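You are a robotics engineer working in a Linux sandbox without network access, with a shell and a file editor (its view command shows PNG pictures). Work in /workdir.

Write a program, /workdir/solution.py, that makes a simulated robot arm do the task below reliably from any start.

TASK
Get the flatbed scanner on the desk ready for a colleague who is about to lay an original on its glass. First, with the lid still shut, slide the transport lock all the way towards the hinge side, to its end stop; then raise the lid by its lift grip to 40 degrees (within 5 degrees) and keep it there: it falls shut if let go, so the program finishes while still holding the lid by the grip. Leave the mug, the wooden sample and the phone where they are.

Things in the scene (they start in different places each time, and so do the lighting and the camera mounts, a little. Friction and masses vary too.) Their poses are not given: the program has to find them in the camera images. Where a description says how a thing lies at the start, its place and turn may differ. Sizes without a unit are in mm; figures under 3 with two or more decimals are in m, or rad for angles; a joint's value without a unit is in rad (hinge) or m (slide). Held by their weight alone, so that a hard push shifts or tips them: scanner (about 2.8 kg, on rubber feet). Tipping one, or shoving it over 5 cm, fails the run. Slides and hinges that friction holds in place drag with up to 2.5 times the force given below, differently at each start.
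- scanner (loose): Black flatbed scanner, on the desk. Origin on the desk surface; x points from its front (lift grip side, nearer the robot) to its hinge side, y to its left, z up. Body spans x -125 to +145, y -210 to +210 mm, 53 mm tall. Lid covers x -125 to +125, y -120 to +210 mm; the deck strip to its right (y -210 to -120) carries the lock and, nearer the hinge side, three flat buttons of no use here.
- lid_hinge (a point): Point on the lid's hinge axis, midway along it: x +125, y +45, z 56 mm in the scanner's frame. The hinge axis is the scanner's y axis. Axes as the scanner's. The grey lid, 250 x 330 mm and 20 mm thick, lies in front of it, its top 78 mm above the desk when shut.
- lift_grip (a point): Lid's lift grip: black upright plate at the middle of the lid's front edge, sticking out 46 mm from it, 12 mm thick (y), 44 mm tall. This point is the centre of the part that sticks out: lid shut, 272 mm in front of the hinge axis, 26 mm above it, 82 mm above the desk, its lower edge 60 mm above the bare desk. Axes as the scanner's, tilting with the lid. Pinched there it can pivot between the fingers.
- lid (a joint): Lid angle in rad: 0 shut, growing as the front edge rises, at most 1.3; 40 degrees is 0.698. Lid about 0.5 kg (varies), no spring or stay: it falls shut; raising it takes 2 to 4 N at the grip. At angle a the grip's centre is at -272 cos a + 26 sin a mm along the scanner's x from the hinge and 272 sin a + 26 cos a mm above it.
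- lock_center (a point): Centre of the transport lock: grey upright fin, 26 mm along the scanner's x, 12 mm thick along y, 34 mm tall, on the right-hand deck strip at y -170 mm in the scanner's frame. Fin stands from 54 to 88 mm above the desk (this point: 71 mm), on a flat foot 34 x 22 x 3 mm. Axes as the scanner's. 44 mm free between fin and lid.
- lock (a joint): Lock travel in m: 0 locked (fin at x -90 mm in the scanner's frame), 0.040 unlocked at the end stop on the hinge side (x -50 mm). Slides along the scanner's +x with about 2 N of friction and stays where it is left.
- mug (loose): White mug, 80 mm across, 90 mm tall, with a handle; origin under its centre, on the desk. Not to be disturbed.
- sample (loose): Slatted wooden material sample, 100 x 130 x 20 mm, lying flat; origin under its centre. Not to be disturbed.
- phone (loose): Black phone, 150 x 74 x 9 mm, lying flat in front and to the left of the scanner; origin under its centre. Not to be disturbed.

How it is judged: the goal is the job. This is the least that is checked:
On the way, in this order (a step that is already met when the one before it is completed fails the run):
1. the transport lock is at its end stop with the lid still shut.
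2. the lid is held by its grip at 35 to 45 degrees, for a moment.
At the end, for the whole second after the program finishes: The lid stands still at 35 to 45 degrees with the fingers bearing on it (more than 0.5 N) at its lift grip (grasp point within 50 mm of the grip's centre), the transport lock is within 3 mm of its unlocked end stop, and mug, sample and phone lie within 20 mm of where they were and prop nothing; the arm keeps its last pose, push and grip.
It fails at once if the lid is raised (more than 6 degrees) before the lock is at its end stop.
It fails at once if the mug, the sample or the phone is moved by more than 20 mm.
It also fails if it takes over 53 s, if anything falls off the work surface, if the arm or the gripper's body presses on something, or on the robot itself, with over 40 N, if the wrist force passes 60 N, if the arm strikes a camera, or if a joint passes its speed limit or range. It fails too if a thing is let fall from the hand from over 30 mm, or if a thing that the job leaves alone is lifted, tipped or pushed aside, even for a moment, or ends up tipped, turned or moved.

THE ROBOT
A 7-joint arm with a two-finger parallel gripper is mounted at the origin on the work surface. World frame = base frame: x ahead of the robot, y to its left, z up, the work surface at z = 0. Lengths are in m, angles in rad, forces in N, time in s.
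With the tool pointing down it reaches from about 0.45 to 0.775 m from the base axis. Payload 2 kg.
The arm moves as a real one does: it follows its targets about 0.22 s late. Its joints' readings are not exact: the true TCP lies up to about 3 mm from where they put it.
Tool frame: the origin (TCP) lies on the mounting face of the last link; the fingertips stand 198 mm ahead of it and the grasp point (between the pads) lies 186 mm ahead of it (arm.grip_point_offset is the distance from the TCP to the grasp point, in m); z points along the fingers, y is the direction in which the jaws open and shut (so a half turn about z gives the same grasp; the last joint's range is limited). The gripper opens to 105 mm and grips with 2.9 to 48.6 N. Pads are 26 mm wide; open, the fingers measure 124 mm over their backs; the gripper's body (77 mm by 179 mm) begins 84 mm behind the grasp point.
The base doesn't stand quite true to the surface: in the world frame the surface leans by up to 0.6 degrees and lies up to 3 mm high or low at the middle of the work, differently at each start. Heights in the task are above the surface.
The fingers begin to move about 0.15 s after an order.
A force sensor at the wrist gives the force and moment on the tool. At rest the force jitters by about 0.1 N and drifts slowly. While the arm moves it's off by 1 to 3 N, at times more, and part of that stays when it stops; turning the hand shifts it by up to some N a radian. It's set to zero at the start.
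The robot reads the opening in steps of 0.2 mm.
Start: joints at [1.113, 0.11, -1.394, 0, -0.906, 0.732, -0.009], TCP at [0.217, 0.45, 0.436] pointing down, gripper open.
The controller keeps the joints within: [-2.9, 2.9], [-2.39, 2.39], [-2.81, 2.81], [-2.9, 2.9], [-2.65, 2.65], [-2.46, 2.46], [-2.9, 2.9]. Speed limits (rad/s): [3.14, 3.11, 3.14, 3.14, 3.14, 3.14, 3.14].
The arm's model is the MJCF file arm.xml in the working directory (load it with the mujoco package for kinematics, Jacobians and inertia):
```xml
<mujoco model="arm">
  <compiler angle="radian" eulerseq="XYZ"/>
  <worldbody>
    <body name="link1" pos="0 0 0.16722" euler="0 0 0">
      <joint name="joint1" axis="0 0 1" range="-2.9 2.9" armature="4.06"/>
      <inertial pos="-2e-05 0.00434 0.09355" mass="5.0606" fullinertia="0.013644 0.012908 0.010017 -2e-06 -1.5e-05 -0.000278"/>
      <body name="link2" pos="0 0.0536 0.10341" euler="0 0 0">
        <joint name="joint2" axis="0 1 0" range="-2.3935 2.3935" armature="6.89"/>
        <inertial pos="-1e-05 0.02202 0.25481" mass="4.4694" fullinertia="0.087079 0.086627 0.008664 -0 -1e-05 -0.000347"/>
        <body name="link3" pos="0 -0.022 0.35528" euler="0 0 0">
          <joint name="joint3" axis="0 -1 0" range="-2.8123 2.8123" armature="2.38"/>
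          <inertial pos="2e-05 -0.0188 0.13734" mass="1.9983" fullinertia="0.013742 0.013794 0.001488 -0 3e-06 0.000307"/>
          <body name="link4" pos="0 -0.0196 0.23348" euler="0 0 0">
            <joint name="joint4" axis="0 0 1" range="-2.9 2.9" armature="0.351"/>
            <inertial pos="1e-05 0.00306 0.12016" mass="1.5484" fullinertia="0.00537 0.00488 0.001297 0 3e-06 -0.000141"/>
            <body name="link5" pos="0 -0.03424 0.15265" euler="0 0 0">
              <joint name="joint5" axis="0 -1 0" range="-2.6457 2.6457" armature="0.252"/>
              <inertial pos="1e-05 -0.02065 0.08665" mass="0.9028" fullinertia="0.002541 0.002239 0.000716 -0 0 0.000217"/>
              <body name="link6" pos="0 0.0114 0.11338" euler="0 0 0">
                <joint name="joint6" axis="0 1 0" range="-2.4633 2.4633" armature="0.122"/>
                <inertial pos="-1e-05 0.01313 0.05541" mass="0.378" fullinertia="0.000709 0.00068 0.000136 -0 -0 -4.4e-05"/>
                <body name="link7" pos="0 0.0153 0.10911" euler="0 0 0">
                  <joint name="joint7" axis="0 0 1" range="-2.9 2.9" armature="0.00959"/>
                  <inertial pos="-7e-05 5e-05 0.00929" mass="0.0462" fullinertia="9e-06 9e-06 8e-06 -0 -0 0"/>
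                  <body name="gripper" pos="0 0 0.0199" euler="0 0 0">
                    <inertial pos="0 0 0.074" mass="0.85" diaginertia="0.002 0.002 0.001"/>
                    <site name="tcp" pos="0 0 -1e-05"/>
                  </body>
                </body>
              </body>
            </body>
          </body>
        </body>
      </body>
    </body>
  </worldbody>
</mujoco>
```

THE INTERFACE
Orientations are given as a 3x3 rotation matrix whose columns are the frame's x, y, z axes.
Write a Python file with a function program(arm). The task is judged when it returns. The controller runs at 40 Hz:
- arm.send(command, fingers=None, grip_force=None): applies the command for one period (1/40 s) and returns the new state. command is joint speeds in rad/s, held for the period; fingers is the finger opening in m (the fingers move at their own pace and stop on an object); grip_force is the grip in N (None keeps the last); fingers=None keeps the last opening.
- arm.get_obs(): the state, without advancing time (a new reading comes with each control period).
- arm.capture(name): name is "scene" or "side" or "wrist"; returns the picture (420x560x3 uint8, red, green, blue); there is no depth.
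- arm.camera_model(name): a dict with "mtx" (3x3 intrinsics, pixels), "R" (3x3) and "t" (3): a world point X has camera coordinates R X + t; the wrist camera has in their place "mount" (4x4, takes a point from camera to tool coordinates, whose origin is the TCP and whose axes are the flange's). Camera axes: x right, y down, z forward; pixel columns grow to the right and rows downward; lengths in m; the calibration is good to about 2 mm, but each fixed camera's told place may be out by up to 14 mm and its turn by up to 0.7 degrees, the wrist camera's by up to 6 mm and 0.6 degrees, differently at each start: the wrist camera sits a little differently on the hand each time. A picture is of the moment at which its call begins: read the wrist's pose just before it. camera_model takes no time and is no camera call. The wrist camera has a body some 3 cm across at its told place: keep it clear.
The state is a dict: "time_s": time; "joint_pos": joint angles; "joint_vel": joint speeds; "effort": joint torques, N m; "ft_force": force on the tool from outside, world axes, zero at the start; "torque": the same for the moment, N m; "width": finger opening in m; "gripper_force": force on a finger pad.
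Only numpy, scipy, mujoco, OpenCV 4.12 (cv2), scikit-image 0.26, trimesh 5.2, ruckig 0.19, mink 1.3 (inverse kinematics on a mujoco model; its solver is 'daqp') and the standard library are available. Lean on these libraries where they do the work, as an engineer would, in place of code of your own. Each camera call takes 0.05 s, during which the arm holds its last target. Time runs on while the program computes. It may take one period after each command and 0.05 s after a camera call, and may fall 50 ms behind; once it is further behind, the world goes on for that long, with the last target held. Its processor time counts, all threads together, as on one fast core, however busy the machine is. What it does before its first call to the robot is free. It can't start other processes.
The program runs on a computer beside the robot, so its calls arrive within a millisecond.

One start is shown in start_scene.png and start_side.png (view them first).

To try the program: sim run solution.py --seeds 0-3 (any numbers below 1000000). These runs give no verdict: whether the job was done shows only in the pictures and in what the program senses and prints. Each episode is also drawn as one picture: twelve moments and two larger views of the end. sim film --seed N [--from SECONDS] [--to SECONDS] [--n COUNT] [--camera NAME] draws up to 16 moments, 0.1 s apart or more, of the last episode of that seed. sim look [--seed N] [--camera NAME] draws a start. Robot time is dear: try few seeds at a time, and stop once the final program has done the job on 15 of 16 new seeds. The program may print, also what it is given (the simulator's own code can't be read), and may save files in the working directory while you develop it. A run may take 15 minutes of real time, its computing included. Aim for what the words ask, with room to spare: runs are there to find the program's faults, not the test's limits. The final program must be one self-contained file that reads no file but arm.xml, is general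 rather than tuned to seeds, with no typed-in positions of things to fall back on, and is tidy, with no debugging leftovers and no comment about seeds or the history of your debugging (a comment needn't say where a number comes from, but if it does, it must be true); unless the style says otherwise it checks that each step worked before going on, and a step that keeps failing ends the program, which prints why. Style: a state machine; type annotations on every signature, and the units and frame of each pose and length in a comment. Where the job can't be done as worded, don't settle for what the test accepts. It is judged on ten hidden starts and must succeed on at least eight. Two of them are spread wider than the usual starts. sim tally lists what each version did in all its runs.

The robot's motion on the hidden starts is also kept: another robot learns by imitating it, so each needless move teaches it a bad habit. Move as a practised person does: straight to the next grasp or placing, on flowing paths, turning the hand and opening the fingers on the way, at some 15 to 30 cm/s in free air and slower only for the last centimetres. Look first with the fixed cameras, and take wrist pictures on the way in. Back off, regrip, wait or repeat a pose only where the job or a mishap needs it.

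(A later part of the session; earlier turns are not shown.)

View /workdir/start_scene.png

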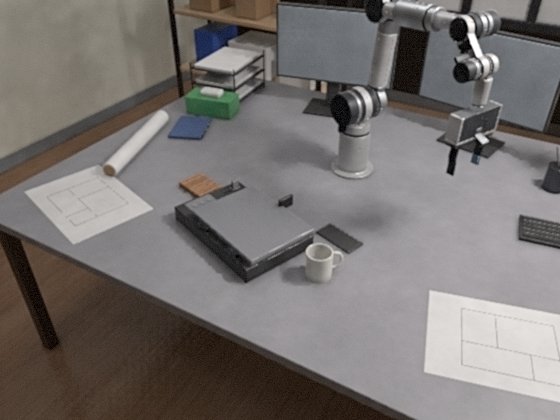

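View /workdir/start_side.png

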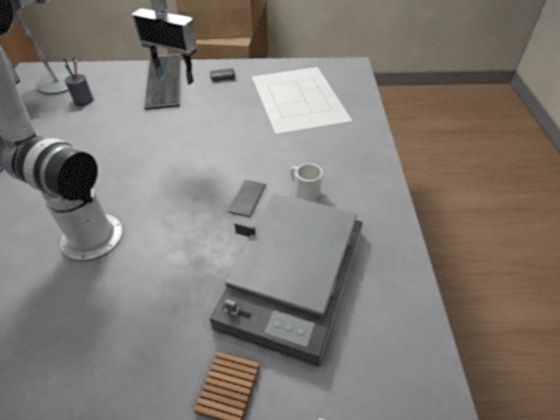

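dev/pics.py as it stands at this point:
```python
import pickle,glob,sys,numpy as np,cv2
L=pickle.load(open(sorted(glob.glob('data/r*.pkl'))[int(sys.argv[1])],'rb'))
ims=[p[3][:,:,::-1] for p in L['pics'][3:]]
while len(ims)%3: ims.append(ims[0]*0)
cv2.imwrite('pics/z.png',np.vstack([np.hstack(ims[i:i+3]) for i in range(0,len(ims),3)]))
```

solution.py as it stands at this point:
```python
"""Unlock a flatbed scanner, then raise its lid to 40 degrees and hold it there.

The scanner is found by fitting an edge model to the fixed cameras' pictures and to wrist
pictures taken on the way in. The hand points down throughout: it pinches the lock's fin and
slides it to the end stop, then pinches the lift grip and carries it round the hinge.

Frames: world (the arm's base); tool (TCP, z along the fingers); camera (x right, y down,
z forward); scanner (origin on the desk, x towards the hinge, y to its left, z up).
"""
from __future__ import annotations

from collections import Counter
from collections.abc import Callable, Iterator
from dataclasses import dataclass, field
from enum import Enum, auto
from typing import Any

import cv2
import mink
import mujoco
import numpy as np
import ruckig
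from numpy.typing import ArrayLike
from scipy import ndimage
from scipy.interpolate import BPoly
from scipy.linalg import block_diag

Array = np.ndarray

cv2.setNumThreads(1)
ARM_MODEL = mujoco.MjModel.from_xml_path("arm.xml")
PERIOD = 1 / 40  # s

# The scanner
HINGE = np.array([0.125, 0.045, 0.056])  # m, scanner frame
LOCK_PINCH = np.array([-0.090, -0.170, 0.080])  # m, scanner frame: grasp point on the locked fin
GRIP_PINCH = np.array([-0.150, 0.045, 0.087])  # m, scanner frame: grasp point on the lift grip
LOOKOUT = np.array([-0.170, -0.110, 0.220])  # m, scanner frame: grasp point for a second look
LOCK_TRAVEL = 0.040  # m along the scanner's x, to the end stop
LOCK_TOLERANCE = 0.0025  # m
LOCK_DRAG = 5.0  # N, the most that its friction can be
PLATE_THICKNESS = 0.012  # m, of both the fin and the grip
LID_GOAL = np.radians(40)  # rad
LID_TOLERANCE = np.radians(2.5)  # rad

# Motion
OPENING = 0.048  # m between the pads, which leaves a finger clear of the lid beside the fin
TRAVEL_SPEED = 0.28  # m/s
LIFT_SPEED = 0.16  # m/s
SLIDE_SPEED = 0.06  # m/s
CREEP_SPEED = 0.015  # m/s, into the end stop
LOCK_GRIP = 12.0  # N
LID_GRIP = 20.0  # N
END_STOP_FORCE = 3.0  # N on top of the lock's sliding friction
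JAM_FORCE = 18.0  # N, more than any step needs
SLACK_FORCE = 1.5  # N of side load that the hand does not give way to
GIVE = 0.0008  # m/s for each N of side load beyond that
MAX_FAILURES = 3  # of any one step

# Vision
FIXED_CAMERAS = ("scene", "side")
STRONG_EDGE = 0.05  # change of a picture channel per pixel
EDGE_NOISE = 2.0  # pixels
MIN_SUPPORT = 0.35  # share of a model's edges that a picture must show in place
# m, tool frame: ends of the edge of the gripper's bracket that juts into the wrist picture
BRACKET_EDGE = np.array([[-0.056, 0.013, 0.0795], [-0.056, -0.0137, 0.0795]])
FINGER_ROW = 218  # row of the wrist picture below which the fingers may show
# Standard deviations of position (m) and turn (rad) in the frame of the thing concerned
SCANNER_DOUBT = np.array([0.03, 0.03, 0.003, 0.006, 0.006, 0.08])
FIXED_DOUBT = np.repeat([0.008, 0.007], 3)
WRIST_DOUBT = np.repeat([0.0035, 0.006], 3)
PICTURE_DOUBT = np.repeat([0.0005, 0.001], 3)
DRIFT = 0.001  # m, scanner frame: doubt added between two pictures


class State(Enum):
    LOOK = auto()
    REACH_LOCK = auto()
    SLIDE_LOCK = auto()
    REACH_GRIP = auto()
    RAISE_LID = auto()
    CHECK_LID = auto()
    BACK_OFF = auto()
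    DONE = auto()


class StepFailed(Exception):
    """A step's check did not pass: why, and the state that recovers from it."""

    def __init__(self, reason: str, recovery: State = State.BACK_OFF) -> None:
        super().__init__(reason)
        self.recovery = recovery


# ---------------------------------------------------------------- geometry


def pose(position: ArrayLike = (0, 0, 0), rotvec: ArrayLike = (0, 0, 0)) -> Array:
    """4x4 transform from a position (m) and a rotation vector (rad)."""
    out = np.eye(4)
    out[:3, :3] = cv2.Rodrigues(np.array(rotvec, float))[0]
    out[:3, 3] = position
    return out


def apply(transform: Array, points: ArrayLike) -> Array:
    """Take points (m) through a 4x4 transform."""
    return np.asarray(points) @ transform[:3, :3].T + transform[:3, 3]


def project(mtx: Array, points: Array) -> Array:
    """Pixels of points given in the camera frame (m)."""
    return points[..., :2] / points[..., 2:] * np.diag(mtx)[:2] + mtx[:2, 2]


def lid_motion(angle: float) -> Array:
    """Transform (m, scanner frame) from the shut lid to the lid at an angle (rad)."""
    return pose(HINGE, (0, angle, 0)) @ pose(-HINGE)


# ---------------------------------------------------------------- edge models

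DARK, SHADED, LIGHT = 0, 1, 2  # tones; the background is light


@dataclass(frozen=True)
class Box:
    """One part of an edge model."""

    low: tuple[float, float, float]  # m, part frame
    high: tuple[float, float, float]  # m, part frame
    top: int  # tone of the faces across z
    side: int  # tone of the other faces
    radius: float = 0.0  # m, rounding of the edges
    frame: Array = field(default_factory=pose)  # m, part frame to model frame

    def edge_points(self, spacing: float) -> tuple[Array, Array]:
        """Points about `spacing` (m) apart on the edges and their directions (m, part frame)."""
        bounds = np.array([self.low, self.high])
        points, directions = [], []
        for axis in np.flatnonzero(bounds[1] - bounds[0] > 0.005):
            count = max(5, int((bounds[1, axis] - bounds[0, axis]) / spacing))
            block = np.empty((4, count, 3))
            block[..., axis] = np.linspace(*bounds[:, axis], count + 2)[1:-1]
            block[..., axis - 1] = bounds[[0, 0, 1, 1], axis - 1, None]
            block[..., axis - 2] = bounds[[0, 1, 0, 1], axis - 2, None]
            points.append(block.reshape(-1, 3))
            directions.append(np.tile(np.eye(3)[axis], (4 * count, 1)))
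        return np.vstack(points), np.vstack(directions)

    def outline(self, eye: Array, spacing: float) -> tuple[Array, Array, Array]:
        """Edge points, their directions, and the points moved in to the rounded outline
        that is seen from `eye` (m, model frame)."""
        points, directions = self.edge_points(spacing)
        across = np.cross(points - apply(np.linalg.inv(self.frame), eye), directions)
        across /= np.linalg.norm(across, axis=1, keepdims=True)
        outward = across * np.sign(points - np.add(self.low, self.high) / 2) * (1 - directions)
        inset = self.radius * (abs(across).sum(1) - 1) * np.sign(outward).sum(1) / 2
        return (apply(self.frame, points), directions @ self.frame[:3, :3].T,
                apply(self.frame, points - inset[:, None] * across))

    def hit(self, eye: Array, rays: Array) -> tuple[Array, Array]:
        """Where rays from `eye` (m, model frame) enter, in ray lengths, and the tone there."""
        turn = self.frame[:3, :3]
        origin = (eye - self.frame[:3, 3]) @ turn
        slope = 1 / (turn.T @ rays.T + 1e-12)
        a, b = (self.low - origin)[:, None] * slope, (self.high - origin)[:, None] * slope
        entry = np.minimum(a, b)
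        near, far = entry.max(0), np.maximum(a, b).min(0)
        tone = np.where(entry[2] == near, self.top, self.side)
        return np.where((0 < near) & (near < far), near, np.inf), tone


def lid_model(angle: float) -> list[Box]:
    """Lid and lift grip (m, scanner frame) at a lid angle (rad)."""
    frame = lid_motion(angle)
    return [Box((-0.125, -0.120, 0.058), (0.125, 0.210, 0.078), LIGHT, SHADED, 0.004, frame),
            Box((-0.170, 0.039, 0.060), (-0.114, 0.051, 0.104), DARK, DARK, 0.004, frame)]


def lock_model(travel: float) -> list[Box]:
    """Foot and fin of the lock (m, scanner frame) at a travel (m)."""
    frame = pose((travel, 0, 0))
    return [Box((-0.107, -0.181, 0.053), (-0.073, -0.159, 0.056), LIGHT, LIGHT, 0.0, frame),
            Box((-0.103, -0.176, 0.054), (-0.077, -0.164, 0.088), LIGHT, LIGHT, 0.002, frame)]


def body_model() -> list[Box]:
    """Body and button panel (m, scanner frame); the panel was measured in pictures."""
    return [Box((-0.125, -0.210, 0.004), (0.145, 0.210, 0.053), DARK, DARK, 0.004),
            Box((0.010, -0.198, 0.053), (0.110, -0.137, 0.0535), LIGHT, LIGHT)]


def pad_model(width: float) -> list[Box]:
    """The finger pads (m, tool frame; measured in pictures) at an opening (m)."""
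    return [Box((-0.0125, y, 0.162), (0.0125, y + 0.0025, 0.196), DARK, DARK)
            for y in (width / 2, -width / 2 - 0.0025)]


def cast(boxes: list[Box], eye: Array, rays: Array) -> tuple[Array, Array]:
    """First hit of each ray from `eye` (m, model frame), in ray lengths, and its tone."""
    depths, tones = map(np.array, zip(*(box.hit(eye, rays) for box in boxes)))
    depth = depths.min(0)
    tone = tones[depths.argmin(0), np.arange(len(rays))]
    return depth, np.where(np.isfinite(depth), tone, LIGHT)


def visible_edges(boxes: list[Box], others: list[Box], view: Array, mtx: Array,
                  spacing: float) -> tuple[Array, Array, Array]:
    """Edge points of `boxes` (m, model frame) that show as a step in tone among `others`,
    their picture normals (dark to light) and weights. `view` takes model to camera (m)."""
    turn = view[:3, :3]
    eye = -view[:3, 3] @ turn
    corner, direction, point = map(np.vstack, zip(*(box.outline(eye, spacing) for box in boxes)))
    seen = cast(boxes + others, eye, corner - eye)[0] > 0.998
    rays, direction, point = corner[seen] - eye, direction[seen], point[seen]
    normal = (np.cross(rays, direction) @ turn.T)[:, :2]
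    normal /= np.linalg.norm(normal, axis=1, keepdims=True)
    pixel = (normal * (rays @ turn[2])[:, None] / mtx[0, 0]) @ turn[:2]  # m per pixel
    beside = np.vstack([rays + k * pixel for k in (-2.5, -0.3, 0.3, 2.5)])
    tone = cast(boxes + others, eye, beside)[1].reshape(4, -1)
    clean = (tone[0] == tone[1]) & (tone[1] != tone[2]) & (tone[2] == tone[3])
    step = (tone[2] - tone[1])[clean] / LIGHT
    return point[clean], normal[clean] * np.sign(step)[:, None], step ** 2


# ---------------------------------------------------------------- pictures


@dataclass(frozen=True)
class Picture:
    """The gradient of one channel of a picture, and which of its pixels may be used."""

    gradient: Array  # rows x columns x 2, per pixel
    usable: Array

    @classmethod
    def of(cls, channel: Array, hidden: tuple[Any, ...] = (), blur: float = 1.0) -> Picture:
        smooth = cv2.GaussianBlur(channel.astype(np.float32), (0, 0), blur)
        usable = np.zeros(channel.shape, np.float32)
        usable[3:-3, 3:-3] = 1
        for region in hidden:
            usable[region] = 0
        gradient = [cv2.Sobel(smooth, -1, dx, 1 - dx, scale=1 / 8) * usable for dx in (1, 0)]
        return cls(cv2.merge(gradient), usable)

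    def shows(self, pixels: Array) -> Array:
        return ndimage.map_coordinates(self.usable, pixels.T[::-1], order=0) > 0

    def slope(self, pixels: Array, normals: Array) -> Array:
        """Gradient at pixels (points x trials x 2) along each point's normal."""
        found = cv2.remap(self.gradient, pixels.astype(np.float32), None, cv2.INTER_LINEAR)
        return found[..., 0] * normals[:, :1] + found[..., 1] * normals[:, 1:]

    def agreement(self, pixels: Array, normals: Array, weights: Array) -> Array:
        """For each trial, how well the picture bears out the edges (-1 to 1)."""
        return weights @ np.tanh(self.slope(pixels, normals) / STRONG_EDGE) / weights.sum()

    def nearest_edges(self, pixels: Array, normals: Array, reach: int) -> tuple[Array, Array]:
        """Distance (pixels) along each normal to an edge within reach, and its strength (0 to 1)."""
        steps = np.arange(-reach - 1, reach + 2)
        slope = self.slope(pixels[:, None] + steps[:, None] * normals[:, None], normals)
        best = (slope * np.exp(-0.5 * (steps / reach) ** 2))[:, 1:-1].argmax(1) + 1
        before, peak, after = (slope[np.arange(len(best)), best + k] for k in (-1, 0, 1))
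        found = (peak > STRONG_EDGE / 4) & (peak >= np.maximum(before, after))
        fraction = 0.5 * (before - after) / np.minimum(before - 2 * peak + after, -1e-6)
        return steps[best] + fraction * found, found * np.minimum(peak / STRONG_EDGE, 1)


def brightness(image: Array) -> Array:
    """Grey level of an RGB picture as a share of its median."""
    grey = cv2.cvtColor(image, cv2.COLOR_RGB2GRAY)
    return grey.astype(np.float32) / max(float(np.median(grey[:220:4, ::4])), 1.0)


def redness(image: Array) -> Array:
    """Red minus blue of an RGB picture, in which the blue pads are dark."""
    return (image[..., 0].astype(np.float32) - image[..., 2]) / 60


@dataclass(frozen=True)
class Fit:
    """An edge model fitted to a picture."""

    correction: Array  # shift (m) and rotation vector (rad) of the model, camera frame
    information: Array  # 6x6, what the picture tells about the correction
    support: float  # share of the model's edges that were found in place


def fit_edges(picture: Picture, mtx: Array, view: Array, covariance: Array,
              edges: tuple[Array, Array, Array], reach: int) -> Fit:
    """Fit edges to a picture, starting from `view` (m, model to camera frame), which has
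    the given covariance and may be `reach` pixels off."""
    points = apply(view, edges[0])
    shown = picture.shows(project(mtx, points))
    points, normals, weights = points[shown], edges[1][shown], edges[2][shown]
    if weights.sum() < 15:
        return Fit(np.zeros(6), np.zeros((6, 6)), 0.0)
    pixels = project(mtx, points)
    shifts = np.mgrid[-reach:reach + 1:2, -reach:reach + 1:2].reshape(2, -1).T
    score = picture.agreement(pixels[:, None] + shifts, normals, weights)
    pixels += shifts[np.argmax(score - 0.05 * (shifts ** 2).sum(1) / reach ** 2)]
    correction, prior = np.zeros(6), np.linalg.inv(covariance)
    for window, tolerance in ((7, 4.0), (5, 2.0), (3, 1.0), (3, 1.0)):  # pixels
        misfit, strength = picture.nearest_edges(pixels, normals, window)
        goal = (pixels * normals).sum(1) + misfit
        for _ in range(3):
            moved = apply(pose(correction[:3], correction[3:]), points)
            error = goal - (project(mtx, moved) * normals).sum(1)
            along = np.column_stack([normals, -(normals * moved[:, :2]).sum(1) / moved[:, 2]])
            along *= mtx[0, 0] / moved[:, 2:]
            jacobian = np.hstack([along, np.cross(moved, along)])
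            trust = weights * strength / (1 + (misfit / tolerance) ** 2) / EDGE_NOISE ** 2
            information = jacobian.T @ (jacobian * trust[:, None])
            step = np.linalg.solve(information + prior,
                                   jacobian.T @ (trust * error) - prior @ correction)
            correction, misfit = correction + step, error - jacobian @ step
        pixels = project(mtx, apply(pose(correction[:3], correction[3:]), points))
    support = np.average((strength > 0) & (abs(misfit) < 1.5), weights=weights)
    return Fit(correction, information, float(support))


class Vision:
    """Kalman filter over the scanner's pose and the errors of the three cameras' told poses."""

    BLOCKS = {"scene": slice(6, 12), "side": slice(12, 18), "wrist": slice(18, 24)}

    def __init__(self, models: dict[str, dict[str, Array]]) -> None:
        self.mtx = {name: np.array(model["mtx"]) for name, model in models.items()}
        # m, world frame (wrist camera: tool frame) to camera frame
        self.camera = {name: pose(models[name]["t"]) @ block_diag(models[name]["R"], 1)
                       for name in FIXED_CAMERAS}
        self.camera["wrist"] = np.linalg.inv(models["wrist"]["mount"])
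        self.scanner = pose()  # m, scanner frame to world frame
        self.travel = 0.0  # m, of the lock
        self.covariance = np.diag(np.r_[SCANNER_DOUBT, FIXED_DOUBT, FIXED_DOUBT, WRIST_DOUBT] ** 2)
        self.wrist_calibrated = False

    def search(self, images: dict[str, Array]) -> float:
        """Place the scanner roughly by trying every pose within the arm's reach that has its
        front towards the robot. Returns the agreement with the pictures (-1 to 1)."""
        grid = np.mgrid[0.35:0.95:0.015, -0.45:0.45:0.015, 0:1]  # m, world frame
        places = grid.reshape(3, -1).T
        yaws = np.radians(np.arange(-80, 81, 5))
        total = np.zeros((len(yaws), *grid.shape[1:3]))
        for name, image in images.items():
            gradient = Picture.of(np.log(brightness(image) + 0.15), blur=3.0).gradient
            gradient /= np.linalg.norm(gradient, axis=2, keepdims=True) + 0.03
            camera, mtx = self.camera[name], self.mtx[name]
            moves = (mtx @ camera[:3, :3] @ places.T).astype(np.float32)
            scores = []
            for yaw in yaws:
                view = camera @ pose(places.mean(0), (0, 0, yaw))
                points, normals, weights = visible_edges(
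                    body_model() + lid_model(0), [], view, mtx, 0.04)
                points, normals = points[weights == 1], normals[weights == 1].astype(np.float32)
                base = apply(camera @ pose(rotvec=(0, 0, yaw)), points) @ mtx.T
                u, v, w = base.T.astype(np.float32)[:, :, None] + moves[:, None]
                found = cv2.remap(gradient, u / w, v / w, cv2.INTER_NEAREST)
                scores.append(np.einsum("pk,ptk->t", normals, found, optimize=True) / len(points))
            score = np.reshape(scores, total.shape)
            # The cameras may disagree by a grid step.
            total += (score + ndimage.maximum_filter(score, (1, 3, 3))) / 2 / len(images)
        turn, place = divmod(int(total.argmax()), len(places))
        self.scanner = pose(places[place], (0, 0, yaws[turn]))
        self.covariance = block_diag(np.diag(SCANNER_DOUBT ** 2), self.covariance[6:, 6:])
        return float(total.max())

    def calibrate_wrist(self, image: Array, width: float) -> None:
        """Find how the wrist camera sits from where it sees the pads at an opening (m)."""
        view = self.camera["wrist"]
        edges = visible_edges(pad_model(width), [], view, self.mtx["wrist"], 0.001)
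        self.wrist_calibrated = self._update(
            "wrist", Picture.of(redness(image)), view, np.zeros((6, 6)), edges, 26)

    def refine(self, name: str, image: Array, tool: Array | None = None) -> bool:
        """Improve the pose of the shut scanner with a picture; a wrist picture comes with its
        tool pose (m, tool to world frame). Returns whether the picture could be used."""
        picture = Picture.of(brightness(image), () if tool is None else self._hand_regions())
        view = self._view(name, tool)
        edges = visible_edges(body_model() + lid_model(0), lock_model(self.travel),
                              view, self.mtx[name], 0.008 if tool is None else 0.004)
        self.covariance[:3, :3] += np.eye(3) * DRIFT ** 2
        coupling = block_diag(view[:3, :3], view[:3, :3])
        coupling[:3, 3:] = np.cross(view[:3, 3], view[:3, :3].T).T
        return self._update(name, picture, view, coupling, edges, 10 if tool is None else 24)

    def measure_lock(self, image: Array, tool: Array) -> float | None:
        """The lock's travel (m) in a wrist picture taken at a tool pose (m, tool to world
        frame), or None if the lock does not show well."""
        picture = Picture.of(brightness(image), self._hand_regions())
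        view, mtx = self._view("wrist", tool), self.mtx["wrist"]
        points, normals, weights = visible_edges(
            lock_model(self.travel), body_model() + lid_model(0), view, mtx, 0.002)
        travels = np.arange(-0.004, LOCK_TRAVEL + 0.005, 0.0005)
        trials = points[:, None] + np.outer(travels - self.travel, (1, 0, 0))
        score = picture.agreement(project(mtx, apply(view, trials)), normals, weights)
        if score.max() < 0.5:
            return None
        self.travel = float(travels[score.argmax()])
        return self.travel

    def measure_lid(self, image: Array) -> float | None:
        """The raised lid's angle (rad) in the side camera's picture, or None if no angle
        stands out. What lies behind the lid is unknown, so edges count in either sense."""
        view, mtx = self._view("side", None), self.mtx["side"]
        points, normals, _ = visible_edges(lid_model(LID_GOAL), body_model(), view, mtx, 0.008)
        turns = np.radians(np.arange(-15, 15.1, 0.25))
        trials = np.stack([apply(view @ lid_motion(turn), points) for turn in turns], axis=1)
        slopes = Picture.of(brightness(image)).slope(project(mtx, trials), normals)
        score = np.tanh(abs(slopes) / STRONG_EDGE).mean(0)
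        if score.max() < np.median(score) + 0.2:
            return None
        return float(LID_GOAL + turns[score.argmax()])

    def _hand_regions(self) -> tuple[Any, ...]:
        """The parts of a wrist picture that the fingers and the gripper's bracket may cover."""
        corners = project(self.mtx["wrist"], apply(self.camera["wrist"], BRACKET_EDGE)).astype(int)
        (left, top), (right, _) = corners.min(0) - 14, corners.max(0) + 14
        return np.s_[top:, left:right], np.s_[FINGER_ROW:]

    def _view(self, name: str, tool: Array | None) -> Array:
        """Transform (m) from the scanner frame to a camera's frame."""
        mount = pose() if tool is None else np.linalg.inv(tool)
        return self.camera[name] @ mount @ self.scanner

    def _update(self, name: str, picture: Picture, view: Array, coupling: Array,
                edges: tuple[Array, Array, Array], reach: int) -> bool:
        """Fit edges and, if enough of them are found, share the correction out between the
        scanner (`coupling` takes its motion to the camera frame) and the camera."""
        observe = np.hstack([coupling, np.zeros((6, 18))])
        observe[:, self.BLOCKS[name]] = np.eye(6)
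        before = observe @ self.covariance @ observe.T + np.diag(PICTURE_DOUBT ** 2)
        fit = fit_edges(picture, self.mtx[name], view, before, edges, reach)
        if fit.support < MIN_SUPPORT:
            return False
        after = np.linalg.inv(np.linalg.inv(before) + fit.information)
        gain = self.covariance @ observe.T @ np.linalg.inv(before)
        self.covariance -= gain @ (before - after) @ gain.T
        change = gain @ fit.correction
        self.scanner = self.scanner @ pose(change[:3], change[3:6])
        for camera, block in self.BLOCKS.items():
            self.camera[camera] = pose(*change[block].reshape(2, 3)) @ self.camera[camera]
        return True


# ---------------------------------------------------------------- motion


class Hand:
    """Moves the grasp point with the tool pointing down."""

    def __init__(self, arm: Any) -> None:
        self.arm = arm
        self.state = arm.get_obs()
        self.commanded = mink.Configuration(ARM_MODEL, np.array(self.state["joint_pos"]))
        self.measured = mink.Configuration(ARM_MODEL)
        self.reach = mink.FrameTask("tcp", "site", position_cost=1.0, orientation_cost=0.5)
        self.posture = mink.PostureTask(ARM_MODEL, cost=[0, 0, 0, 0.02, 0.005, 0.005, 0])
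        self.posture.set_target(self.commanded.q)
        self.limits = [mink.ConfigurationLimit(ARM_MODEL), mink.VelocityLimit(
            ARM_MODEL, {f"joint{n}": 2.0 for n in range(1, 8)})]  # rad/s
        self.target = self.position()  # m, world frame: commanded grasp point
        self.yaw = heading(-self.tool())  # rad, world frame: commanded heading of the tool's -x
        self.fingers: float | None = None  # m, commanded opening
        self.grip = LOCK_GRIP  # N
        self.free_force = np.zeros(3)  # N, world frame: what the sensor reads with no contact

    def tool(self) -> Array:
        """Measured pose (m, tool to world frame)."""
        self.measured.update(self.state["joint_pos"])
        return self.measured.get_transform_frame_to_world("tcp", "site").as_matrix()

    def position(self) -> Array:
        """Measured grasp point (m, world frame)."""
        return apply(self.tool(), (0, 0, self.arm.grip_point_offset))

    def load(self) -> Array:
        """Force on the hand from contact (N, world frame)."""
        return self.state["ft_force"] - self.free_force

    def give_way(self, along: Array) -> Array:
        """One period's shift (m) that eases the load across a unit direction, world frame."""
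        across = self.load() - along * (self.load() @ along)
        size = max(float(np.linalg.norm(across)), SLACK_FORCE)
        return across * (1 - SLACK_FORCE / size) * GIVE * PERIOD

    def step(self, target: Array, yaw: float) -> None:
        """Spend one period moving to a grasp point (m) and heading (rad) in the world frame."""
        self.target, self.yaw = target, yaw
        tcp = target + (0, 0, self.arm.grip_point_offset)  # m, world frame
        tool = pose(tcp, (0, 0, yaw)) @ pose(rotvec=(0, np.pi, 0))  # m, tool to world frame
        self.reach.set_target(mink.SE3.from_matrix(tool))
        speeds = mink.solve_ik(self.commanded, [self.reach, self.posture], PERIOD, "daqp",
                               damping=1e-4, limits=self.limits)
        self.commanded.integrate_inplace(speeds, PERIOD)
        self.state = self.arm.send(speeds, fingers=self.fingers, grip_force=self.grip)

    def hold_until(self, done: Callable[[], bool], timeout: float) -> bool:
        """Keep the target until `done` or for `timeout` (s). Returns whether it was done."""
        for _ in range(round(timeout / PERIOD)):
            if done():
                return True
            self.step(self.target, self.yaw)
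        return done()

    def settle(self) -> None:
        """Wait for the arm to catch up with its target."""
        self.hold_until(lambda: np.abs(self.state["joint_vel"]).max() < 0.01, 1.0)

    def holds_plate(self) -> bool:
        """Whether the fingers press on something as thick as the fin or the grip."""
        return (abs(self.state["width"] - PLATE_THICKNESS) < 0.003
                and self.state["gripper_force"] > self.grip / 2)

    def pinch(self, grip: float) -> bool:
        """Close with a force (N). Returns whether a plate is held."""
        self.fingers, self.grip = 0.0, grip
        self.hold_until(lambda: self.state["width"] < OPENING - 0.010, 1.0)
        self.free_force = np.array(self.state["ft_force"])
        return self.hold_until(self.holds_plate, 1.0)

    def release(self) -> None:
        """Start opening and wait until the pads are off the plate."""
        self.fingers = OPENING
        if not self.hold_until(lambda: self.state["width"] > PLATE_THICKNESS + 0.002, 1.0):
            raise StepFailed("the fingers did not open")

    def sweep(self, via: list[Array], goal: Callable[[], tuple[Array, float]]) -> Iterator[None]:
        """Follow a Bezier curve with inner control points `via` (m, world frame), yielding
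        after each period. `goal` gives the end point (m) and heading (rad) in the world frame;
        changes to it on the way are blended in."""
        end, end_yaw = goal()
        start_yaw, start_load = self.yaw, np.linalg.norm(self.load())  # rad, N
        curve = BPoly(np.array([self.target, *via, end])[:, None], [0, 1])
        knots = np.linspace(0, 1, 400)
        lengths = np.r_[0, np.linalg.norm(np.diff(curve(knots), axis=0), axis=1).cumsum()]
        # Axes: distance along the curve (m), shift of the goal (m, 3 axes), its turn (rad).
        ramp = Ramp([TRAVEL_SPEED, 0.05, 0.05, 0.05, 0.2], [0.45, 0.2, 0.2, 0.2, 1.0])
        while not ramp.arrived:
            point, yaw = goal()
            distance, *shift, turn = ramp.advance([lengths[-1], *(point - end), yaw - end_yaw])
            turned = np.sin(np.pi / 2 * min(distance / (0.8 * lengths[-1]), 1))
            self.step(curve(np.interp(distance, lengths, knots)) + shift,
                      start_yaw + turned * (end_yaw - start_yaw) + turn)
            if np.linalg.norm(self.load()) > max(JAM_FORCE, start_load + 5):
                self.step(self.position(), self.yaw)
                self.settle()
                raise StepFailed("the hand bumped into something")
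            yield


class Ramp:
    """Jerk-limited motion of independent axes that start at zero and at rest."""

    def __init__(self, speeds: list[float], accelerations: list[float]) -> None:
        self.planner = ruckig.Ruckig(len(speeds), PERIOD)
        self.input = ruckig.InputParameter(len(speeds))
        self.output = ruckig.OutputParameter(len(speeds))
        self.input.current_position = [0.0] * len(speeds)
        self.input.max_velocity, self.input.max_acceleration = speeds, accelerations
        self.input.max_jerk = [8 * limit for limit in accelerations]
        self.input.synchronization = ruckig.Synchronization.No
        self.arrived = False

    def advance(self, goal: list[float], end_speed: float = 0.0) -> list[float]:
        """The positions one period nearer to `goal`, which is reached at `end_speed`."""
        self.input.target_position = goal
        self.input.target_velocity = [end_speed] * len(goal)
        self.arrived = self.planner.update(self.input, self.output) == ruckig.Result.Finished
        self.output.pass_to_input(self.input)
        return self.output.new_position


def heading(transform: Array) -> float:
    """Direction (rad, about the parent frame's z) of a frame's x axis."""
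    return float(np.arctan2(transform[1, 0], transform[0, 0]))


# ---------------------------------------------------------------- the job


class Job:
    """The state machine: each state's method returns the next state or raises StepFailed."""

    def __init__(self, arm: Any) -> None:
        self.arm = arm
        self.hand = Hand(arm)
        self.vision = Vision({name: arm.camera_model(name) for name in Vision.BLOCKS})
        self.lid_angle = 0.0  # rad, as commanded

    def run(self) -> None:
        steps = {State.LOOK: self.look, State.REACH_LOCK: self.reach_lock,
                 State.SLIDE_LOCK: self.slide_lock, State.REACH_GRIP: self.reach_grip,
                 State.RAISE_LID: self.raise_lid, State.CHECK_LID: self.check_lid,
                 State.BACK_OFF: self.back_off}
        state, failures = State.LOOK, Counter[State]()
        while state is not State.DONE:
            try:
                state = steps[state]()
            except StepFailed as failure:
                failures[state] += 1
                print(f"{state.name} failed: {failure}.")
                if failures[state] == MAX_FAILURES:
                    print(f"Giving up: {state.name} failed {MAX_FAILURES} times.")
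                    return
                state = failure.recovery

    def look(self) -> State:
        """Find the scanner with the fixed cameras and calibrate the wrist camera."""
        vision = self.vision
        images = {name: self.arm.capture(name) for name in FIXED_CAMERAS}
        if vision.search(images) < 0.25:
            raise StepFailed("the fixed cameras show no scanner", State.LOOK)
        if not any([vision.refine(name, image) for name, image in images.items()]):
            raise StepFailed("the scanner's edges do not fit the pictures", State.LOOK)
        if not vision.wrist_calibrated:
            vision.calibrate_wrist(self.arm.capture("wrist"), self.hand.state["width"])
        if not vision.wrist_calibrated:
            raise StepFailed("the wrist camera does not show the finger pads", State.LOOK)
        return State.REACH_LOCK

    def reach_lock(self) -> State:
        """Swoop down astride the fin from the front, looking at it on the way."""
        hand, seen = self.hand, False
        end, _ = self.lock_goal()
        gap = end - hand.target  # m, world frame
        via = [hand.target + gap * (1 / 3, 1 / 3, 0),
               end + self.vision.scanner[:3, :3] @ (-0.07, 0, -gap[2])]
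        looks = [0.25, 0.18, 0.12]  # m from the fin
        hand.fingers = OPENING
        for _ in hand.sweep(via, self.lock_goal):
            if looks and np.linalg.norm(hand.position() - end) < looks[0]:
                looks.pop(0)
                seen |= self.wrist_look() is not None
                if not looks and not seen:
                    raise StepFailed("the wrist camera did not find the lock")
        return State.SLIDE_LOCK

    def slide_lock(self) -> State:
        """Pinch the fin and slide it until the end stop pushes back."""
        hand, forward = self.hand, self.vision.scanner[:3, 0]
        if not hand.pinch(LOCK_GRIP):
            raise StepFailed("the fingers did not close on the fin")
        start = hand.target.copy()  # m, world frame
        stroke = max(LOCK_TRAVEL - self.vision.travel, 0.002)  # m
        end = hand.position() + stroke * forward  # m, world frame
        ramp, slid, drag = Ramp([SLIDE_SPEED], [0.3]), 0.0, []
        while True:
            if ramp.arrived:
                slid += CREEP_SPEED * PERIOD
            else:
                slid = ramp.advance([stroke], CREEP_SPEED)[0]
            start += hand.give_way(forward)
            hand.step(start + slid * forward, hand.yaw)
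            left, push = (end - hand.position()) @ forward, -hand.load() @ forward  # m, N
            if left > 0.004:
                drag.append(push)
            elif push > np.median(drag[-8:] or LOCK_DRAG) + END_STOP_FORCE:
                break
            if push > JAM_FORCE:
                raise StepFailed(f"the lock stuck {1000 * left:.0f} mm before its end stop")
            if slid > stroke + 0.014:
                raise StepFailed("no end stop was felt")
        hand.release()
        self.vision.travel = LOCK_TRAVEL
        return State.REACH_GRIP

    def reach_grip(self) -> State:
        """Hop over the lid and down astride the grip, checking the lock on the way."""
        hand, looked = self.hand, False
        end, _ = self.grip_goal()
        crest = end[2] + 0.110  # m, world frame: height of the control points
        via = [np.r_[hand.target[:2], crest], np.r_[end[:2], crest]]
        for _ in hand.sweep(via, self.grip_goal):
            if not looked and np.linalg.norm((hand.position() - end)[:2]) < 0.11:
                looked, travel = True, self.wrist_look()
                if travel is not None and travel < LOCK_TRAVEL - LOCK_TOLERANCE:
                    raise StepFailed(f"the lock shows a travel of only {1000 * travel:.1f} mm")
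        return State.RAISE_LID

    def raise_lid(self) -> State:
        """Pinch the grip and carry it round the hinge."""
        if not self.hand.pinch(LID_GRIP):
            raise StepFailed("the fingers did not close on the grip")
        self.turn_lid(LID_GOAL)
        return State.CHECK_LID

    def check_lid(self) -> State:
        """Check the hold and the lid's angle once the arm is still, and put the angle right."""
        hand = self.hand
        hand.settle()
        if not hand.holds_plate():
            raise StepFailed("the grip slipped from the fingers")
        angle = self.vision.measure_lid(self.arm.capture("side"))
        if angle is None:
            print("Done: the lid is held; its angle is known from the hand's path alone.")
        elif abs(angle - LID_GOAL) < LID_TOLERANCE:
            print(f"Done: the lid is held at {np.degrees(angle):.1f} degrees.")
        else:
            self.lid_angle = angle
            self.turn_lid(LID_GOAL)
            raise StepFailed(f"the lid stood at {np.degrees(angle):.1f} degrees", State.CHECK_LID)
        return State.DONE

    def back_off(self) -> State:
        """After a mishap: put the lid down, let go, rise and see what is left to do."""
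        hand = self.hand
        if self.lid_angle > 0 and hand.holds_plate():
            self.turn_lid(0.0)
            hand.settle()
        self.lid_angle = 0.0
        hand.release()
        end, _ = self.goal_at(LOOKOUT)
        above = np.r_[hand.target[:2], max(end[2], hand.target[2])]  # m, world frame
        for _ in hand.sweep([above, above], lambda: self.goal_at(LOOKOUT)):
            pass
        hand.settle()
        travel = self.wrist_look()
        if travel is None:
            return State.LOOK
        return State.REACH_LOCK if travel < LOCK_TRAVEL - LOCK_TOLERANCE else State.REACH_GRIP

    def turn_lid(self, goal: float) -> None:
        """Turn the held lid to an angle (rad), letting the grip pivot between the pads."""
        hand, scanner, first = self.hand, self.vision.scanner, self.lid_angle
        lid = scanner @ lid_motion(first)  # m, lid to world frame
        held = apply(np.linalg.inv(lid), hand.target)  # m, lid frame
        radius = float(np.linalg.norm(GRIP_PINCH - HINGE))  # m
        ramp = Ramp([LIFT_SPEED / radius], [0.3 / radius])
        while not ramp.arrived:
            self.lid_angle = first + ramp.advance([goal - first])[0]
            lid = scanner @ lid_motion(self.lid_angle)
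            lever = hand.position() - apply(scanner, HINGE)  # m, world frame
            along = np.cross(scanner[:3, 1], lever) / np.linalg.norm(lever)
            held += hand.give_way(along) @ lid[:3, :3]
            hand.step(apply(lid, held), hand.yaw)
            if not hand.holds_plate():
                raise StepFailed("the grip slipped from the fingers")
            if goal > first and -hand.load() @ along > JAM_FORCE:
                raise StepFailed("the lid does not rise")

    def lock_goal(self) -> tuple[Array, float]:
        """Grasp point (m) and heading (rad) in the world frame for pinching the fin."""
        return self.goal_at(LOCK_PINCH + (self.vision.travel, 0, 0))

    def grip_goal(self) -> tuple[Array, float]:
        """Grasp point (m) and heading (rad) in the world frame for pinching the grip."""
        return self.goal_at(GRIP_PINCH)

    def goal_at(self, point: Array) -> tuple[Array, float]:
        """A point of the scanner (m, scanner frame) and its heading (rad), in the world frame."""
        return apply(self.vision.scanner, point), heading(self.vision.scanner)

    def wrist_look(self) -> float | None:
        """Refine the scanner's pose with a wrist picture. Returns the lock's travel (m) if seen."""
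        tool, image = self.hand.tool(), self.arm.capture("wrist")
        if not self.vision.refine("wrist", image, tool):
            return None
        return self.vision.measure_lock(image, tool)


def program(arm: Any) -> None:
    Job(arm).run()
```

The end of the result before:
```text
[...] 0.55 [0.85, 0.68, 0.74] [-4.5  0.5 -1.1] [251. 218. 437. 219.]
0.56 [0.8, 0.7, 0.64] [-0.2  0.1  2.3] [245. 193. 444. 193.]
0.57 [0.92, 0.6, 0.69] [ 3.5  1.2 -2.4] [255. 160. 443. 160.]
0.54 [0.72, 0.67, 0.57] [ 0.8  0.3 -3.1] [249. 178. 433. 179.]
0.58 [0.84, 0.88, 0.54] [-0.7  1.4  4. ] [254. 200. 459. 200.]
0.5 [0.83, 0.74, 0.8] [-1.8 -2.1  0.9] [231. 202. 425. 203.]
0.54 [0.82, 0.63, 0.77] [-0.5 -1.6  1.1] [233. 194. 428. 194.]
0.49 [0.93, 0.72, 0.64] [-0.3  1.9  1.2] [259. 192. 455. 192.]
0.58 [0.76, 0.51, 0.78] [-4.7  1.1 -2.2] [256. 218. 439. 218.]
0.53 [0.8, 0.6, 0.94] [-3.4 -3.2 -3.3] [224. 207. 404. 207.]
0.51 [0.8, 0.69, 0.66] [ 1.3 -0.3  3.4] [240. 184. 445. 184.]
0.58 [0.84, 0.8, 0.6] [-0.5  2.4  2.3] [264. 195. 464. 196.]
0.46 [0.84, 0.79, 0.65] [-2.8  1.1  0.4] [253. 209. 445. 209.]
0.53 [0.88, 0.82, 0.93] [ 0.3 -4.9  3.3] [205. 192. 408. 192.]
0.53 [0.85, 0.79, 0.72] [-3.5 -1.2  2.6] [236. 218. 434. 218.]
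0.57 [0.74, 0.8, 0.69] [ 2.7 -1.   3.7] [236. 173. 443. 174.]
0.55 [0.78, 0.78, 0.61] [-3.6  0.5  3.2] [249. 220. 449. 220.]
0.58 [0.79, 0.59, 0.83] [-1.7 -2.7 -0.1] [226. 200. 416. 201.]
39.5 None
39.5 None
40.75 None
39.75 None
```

```bash
cd /workdir; python - <<'E'
s=open('solution.py').read()
s=s.replace('"""Distance (pixels) along each normal to an edge within reach, and its strength (0 to 1)."""','"""Distance (pixels) along each normal to a nearby edge, and its strength (0 to 1)."""')
open('solution.py','w').write(s)
E
cat > dev/replay.py <<'E'
import sys; sys.path.insert(0,'.')
import solution; from solution import *
import pickle,glob
fe=solution.fit_edges; sup=[]; ag=Picture.agreement; sc=[]
def f(*a): r=fe(*a); sup.append(round(r.support,2)); return r
def g(s,*a): r=ag(s,*a); sc.append(r); return r
solution.fit_edges=f; Picture.agreement=g
for fn in sorted(glob.glob('data/r*.pkl'))[-int(sys.argv[1]):]:
    L=pickle.load(open(fn,'rb')); v=Vision(L['models']); P=L['pics']; sup.clear()
    v.search({p[0]:p[3] for p in P[:2]}); [v.refine(p[0],p[3]) for p in P[:2]]; v.calibrate_wrist(P[2][3],P[2][2]['width']); o=[]
    for k,p in enumerate(P[3:7]):
        if k==3: v.travel=.04
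        v.refine('wrist',p[3],p[1]); t=v.measure_lock(p[3],p[1]); o.append((None if t is None else round(t*1000,1),round(float(sc[-1].max()),2),round(float(np.median(sc[-1])),2)))
    print(sup,o)
E
cat solution.py dev/logwrap.py > dev/run.py; sim run dev/run.py --seeds 5,11,15,17 | grep -v drawn; python dev/replay.py 8
cat solution.py > dev/fault.py; cat >> dev/fault.py <<'E'
class Faulty(Job):
    n=Counter()
    def once(s,k): s.n[k]+=1; return s.n[k]==1
    def slide_lock(s):
        if s.once('slide'):   # leave the lock short: the wrist check on the hop has to notice
            h=s.hand; h.pinch(LOCK_GRIP)
            for _ in range(20): h.step(h.target+s.vision.scanner[:3,0]*.001,h.yaw)
            h.hold_until(lambda:False,.4); h.release(); s.vision.travel=LOCK_TRAVEL; return State.REACH_GRIP
        return super().slide_lock()
    def raise_lid(s):
        s.hand.pinch(LID_GRIP)
        if s.once('lid'): s.turn_lid(.25); raise StepFailed('injected')
        s.turn_lid(np.radians(33)); return State.CHECK_LID
def program(arm):
    Faulty.n.clear(); Faulty(arm).run()
E
sim run dev/fault.py --seeds 6
```

```text
seed 5: ran (12.36 s, 0.23 s of it while the program computed)
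  peaks (forces smoothed over 0.04 s; joint_speed as a share of its limit): {'wrist_N': 9.44, 'joint_speed': 0.21}
  printed:
      0.00 scene True [555.4 -19.8  80.3] [428.8 164.1  87.4] 18.95
      0.00 side True [552.1 -16.7  81.1] [425.9 167.4  88.3] 18.84
      0.00 wrist True [552.1 -16.7  81.1] [425.9 167.4  88.3] 18.84
      2.33 wrist True [554.7  -7.6  78.6] [429.4 177.2  86.1] 18.53
         lock None
      2.66 wrist True [554.8  -7.7  78.6] [429.6 177.1  86.9] 18.53
         lock 0.006999999999999999
      2.93 wrist True [555.   -7.6  78.9] [429.9 177.2  87.6] 18.52
         lock 0.006500000000000001
      6.43 wrist True [555.5  -7.8  78.8] [430.5 177.1  87.4] 18.47
         lock 0.03950000000000001
    Done: the lid is held at 39.2 degrees.
seed 11: ran (12.57 s, 0.24 s of it while the program computed)
  peaks (forces smoothed over 0.04 s; joint_speed as a share of its limit): {'wrist_N': 13.14, 'joint_speed': 0.25}
  printed:
      0.00 scene True [ 448.6 -168.2   80.3] [458.6  54.7  87.1] -18.15
      0.00 side True [ 449.3 -164.6   79.9] [459.1  58.4  87. ] -18.13
      0.00 wrist True [ 449.3 -164.6   79.9] [459.1  58.4  87. ] -18.13
      2.62 wrist True [ 452.7 -164.5   77. ] [460.5  58.6  83.8] -17.6
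         lock None
      2.92 wrist True [ 452.5 -161.3   79. ] [460.6  61.8  85.9] -17.68
         lock 0.005000000000000001
      3.19 wrist True [ 452.5 -160.7   79. ] [460.7  62.3  85.9] -17.7
         lock 0.0055
      6.69 wrist True [ 448.9 -157.7   77.9] [456.7  65.4  84.7] -17.59
         lock 0.03900000000000001
    Done: the lid is held at 40.0 degrees.
seed 15: ran (12.25 s, 0.28 s of it while the program computed)
  peaks (forces smoothed over 0.04 s; joint_speed as a share of its limit): {'wrist_N': 12.06, 'joint_speed': 0.22}
  printed:
      0.00 scene True [469.6  28.3  78.6] [450.5 250.7  86.2] -10.68
      0.00 side True [472.6  30.   77.7] [453.1 252.3  85.4] -10.58
      0.00 wrist True [472.6  30.   77.7] [453.1 252.3  85.4] -10.58
      2.08 wrist False [472.6  30.   77.7] [453.1 252.3  85.4] -10.58
      2.40 wrist True [481.6  24.7  78.4] [462.3 247.1  86. ] -10.65
         lock 0.0025000000000000005
      2.67 wrist True [481.7  25.9  79.6] [462.4 248.2  87.4] -10.64
         lock 0.004
      6.33 wrist True [478.6  28.6  78.7] [459.  250.9  86.3] -10.55
         lock 0.040499999999999994
    Done: the lid is held at 39.2 degrees.
seed 17: ran (13.05 s, 0.23 s of it while the program computed)
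  peaks (forces smoothed over 0.04 s; joint_speed as a share of its limit): {'wrist_N': 10.04, 'joint_speed': 0.26}
  printed:
      0.00 scene True [ 494.1 -282.8   79.7] [506.  -59.9  86.5] -18.64
      0.00 side True [ 484.4 -278.9   79.6] [496.7 -56.   85.9] -18.75
      0.00 wrist True [ 484.4 -278.9   79.6] [496.7 -56.   85.9] -18.75
      3.02 wrist True [ 492.4 -282.4   78.9] [506.  -59.6  85.7] -19.12
         lock None
      3.33 wrist True [ 488.2 -281.3   79.8] [502.2 -58.5  87.1] -19.19
         lock None
      3.58 wrist True [ 486.4 -281.1   79.8] [500.5 -58.3  87.7] -19.2
         lock 0.0075
      7.10 wrist True [ 486.4 -281.7   79.1] [500.4 -59.   87.3] -19.19
         lock 0.039999999999999994
    Done: the lid is held at 41.8 degrees.
4 run
[0.91, 0.88, 0.97, 0.85, 0.87, 0.98, 0.97] [(5.5, 0.54, -0.03), (6.0, 0.64, 0.05), (5.5, 0.87, 0.13), (None, 0.39, 0.0)]
[0.8, 0.7, 0.63, 0.71, 0.71, 0.86, 0.96] [(None, 0.36, 0.0), (10.0, 0.91, 0.16), (9.5, 0.98, 0.29), (39.0, 0.66, -0.02)]
[0.72, 0.67, 0.56, 0.65, 0.73, 0.86, 0.97] [(None, 0.27, 0.0), (13.0, 0.63, 0.11), (13.5, 0.92, 0.27), (39.5, 0.71, -0.01)]
[0.85, 0.68, 0.75, 0.48, 0.81, 0.93, 0.8] [(None, 0.22, -0.01), (9.5, 0.83, 0.12), (9.5, 0.97, 0.26), (39.5, 0.86, 0.05)]
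[0.92, 0.6, 0.68, 0.79, 0.92, 0.9, 1.0] [(None, 0.44, -0.06), (7.0, 0.71, 0.06), (6.5, 0.86, 0.18), (39.5, 0.66, -0.01)]
[0.74, 0.8, 0.67, 0.63, 0.63, 0.8, 0.91] [(None, 0.0, 0.0), (None, 0.47, 0.03), (7.5, 0.93, 0.25), (40.0, 0.63, 0.01)]
[0.76, 0.51, 0.77, 0.38, 0.6, 0.71, 0.53] [(None, 0.43, 0.0), (5.0, 0.9, 0.16), (5.5, 0.89, 0.27), (39.0, 0.76, 0.03)]
[0.88, 0.82, 0.92, 0.33, 0.57, 0.71, 0.73] [(None, 0.21, -0.01), (2.5, 0.85, 0.16), (4.0, 0.79, 0.21), (40.5, 0.68, 0.02)]
seed 6: ran (25.31 s, 0.18 s of it while the program computed)
  peaks (forces smoothed over 0.04 s; joint_speed as a share of its limit): {'wrist_N': 15.55, 'joint_speed': 0.22}
  printed:
    REACH_GRIP failed: the lock shows a travel of only 22.0 mm.
    RAISE_LID failed: injected.
    CHECK_LID failed: the lid stood at 33.5 degrees.
    Done: the lid is held at 39.8 degrees.
seed 6 drawn, picture: /workdir/pics/film_34_6.png
1 run
```

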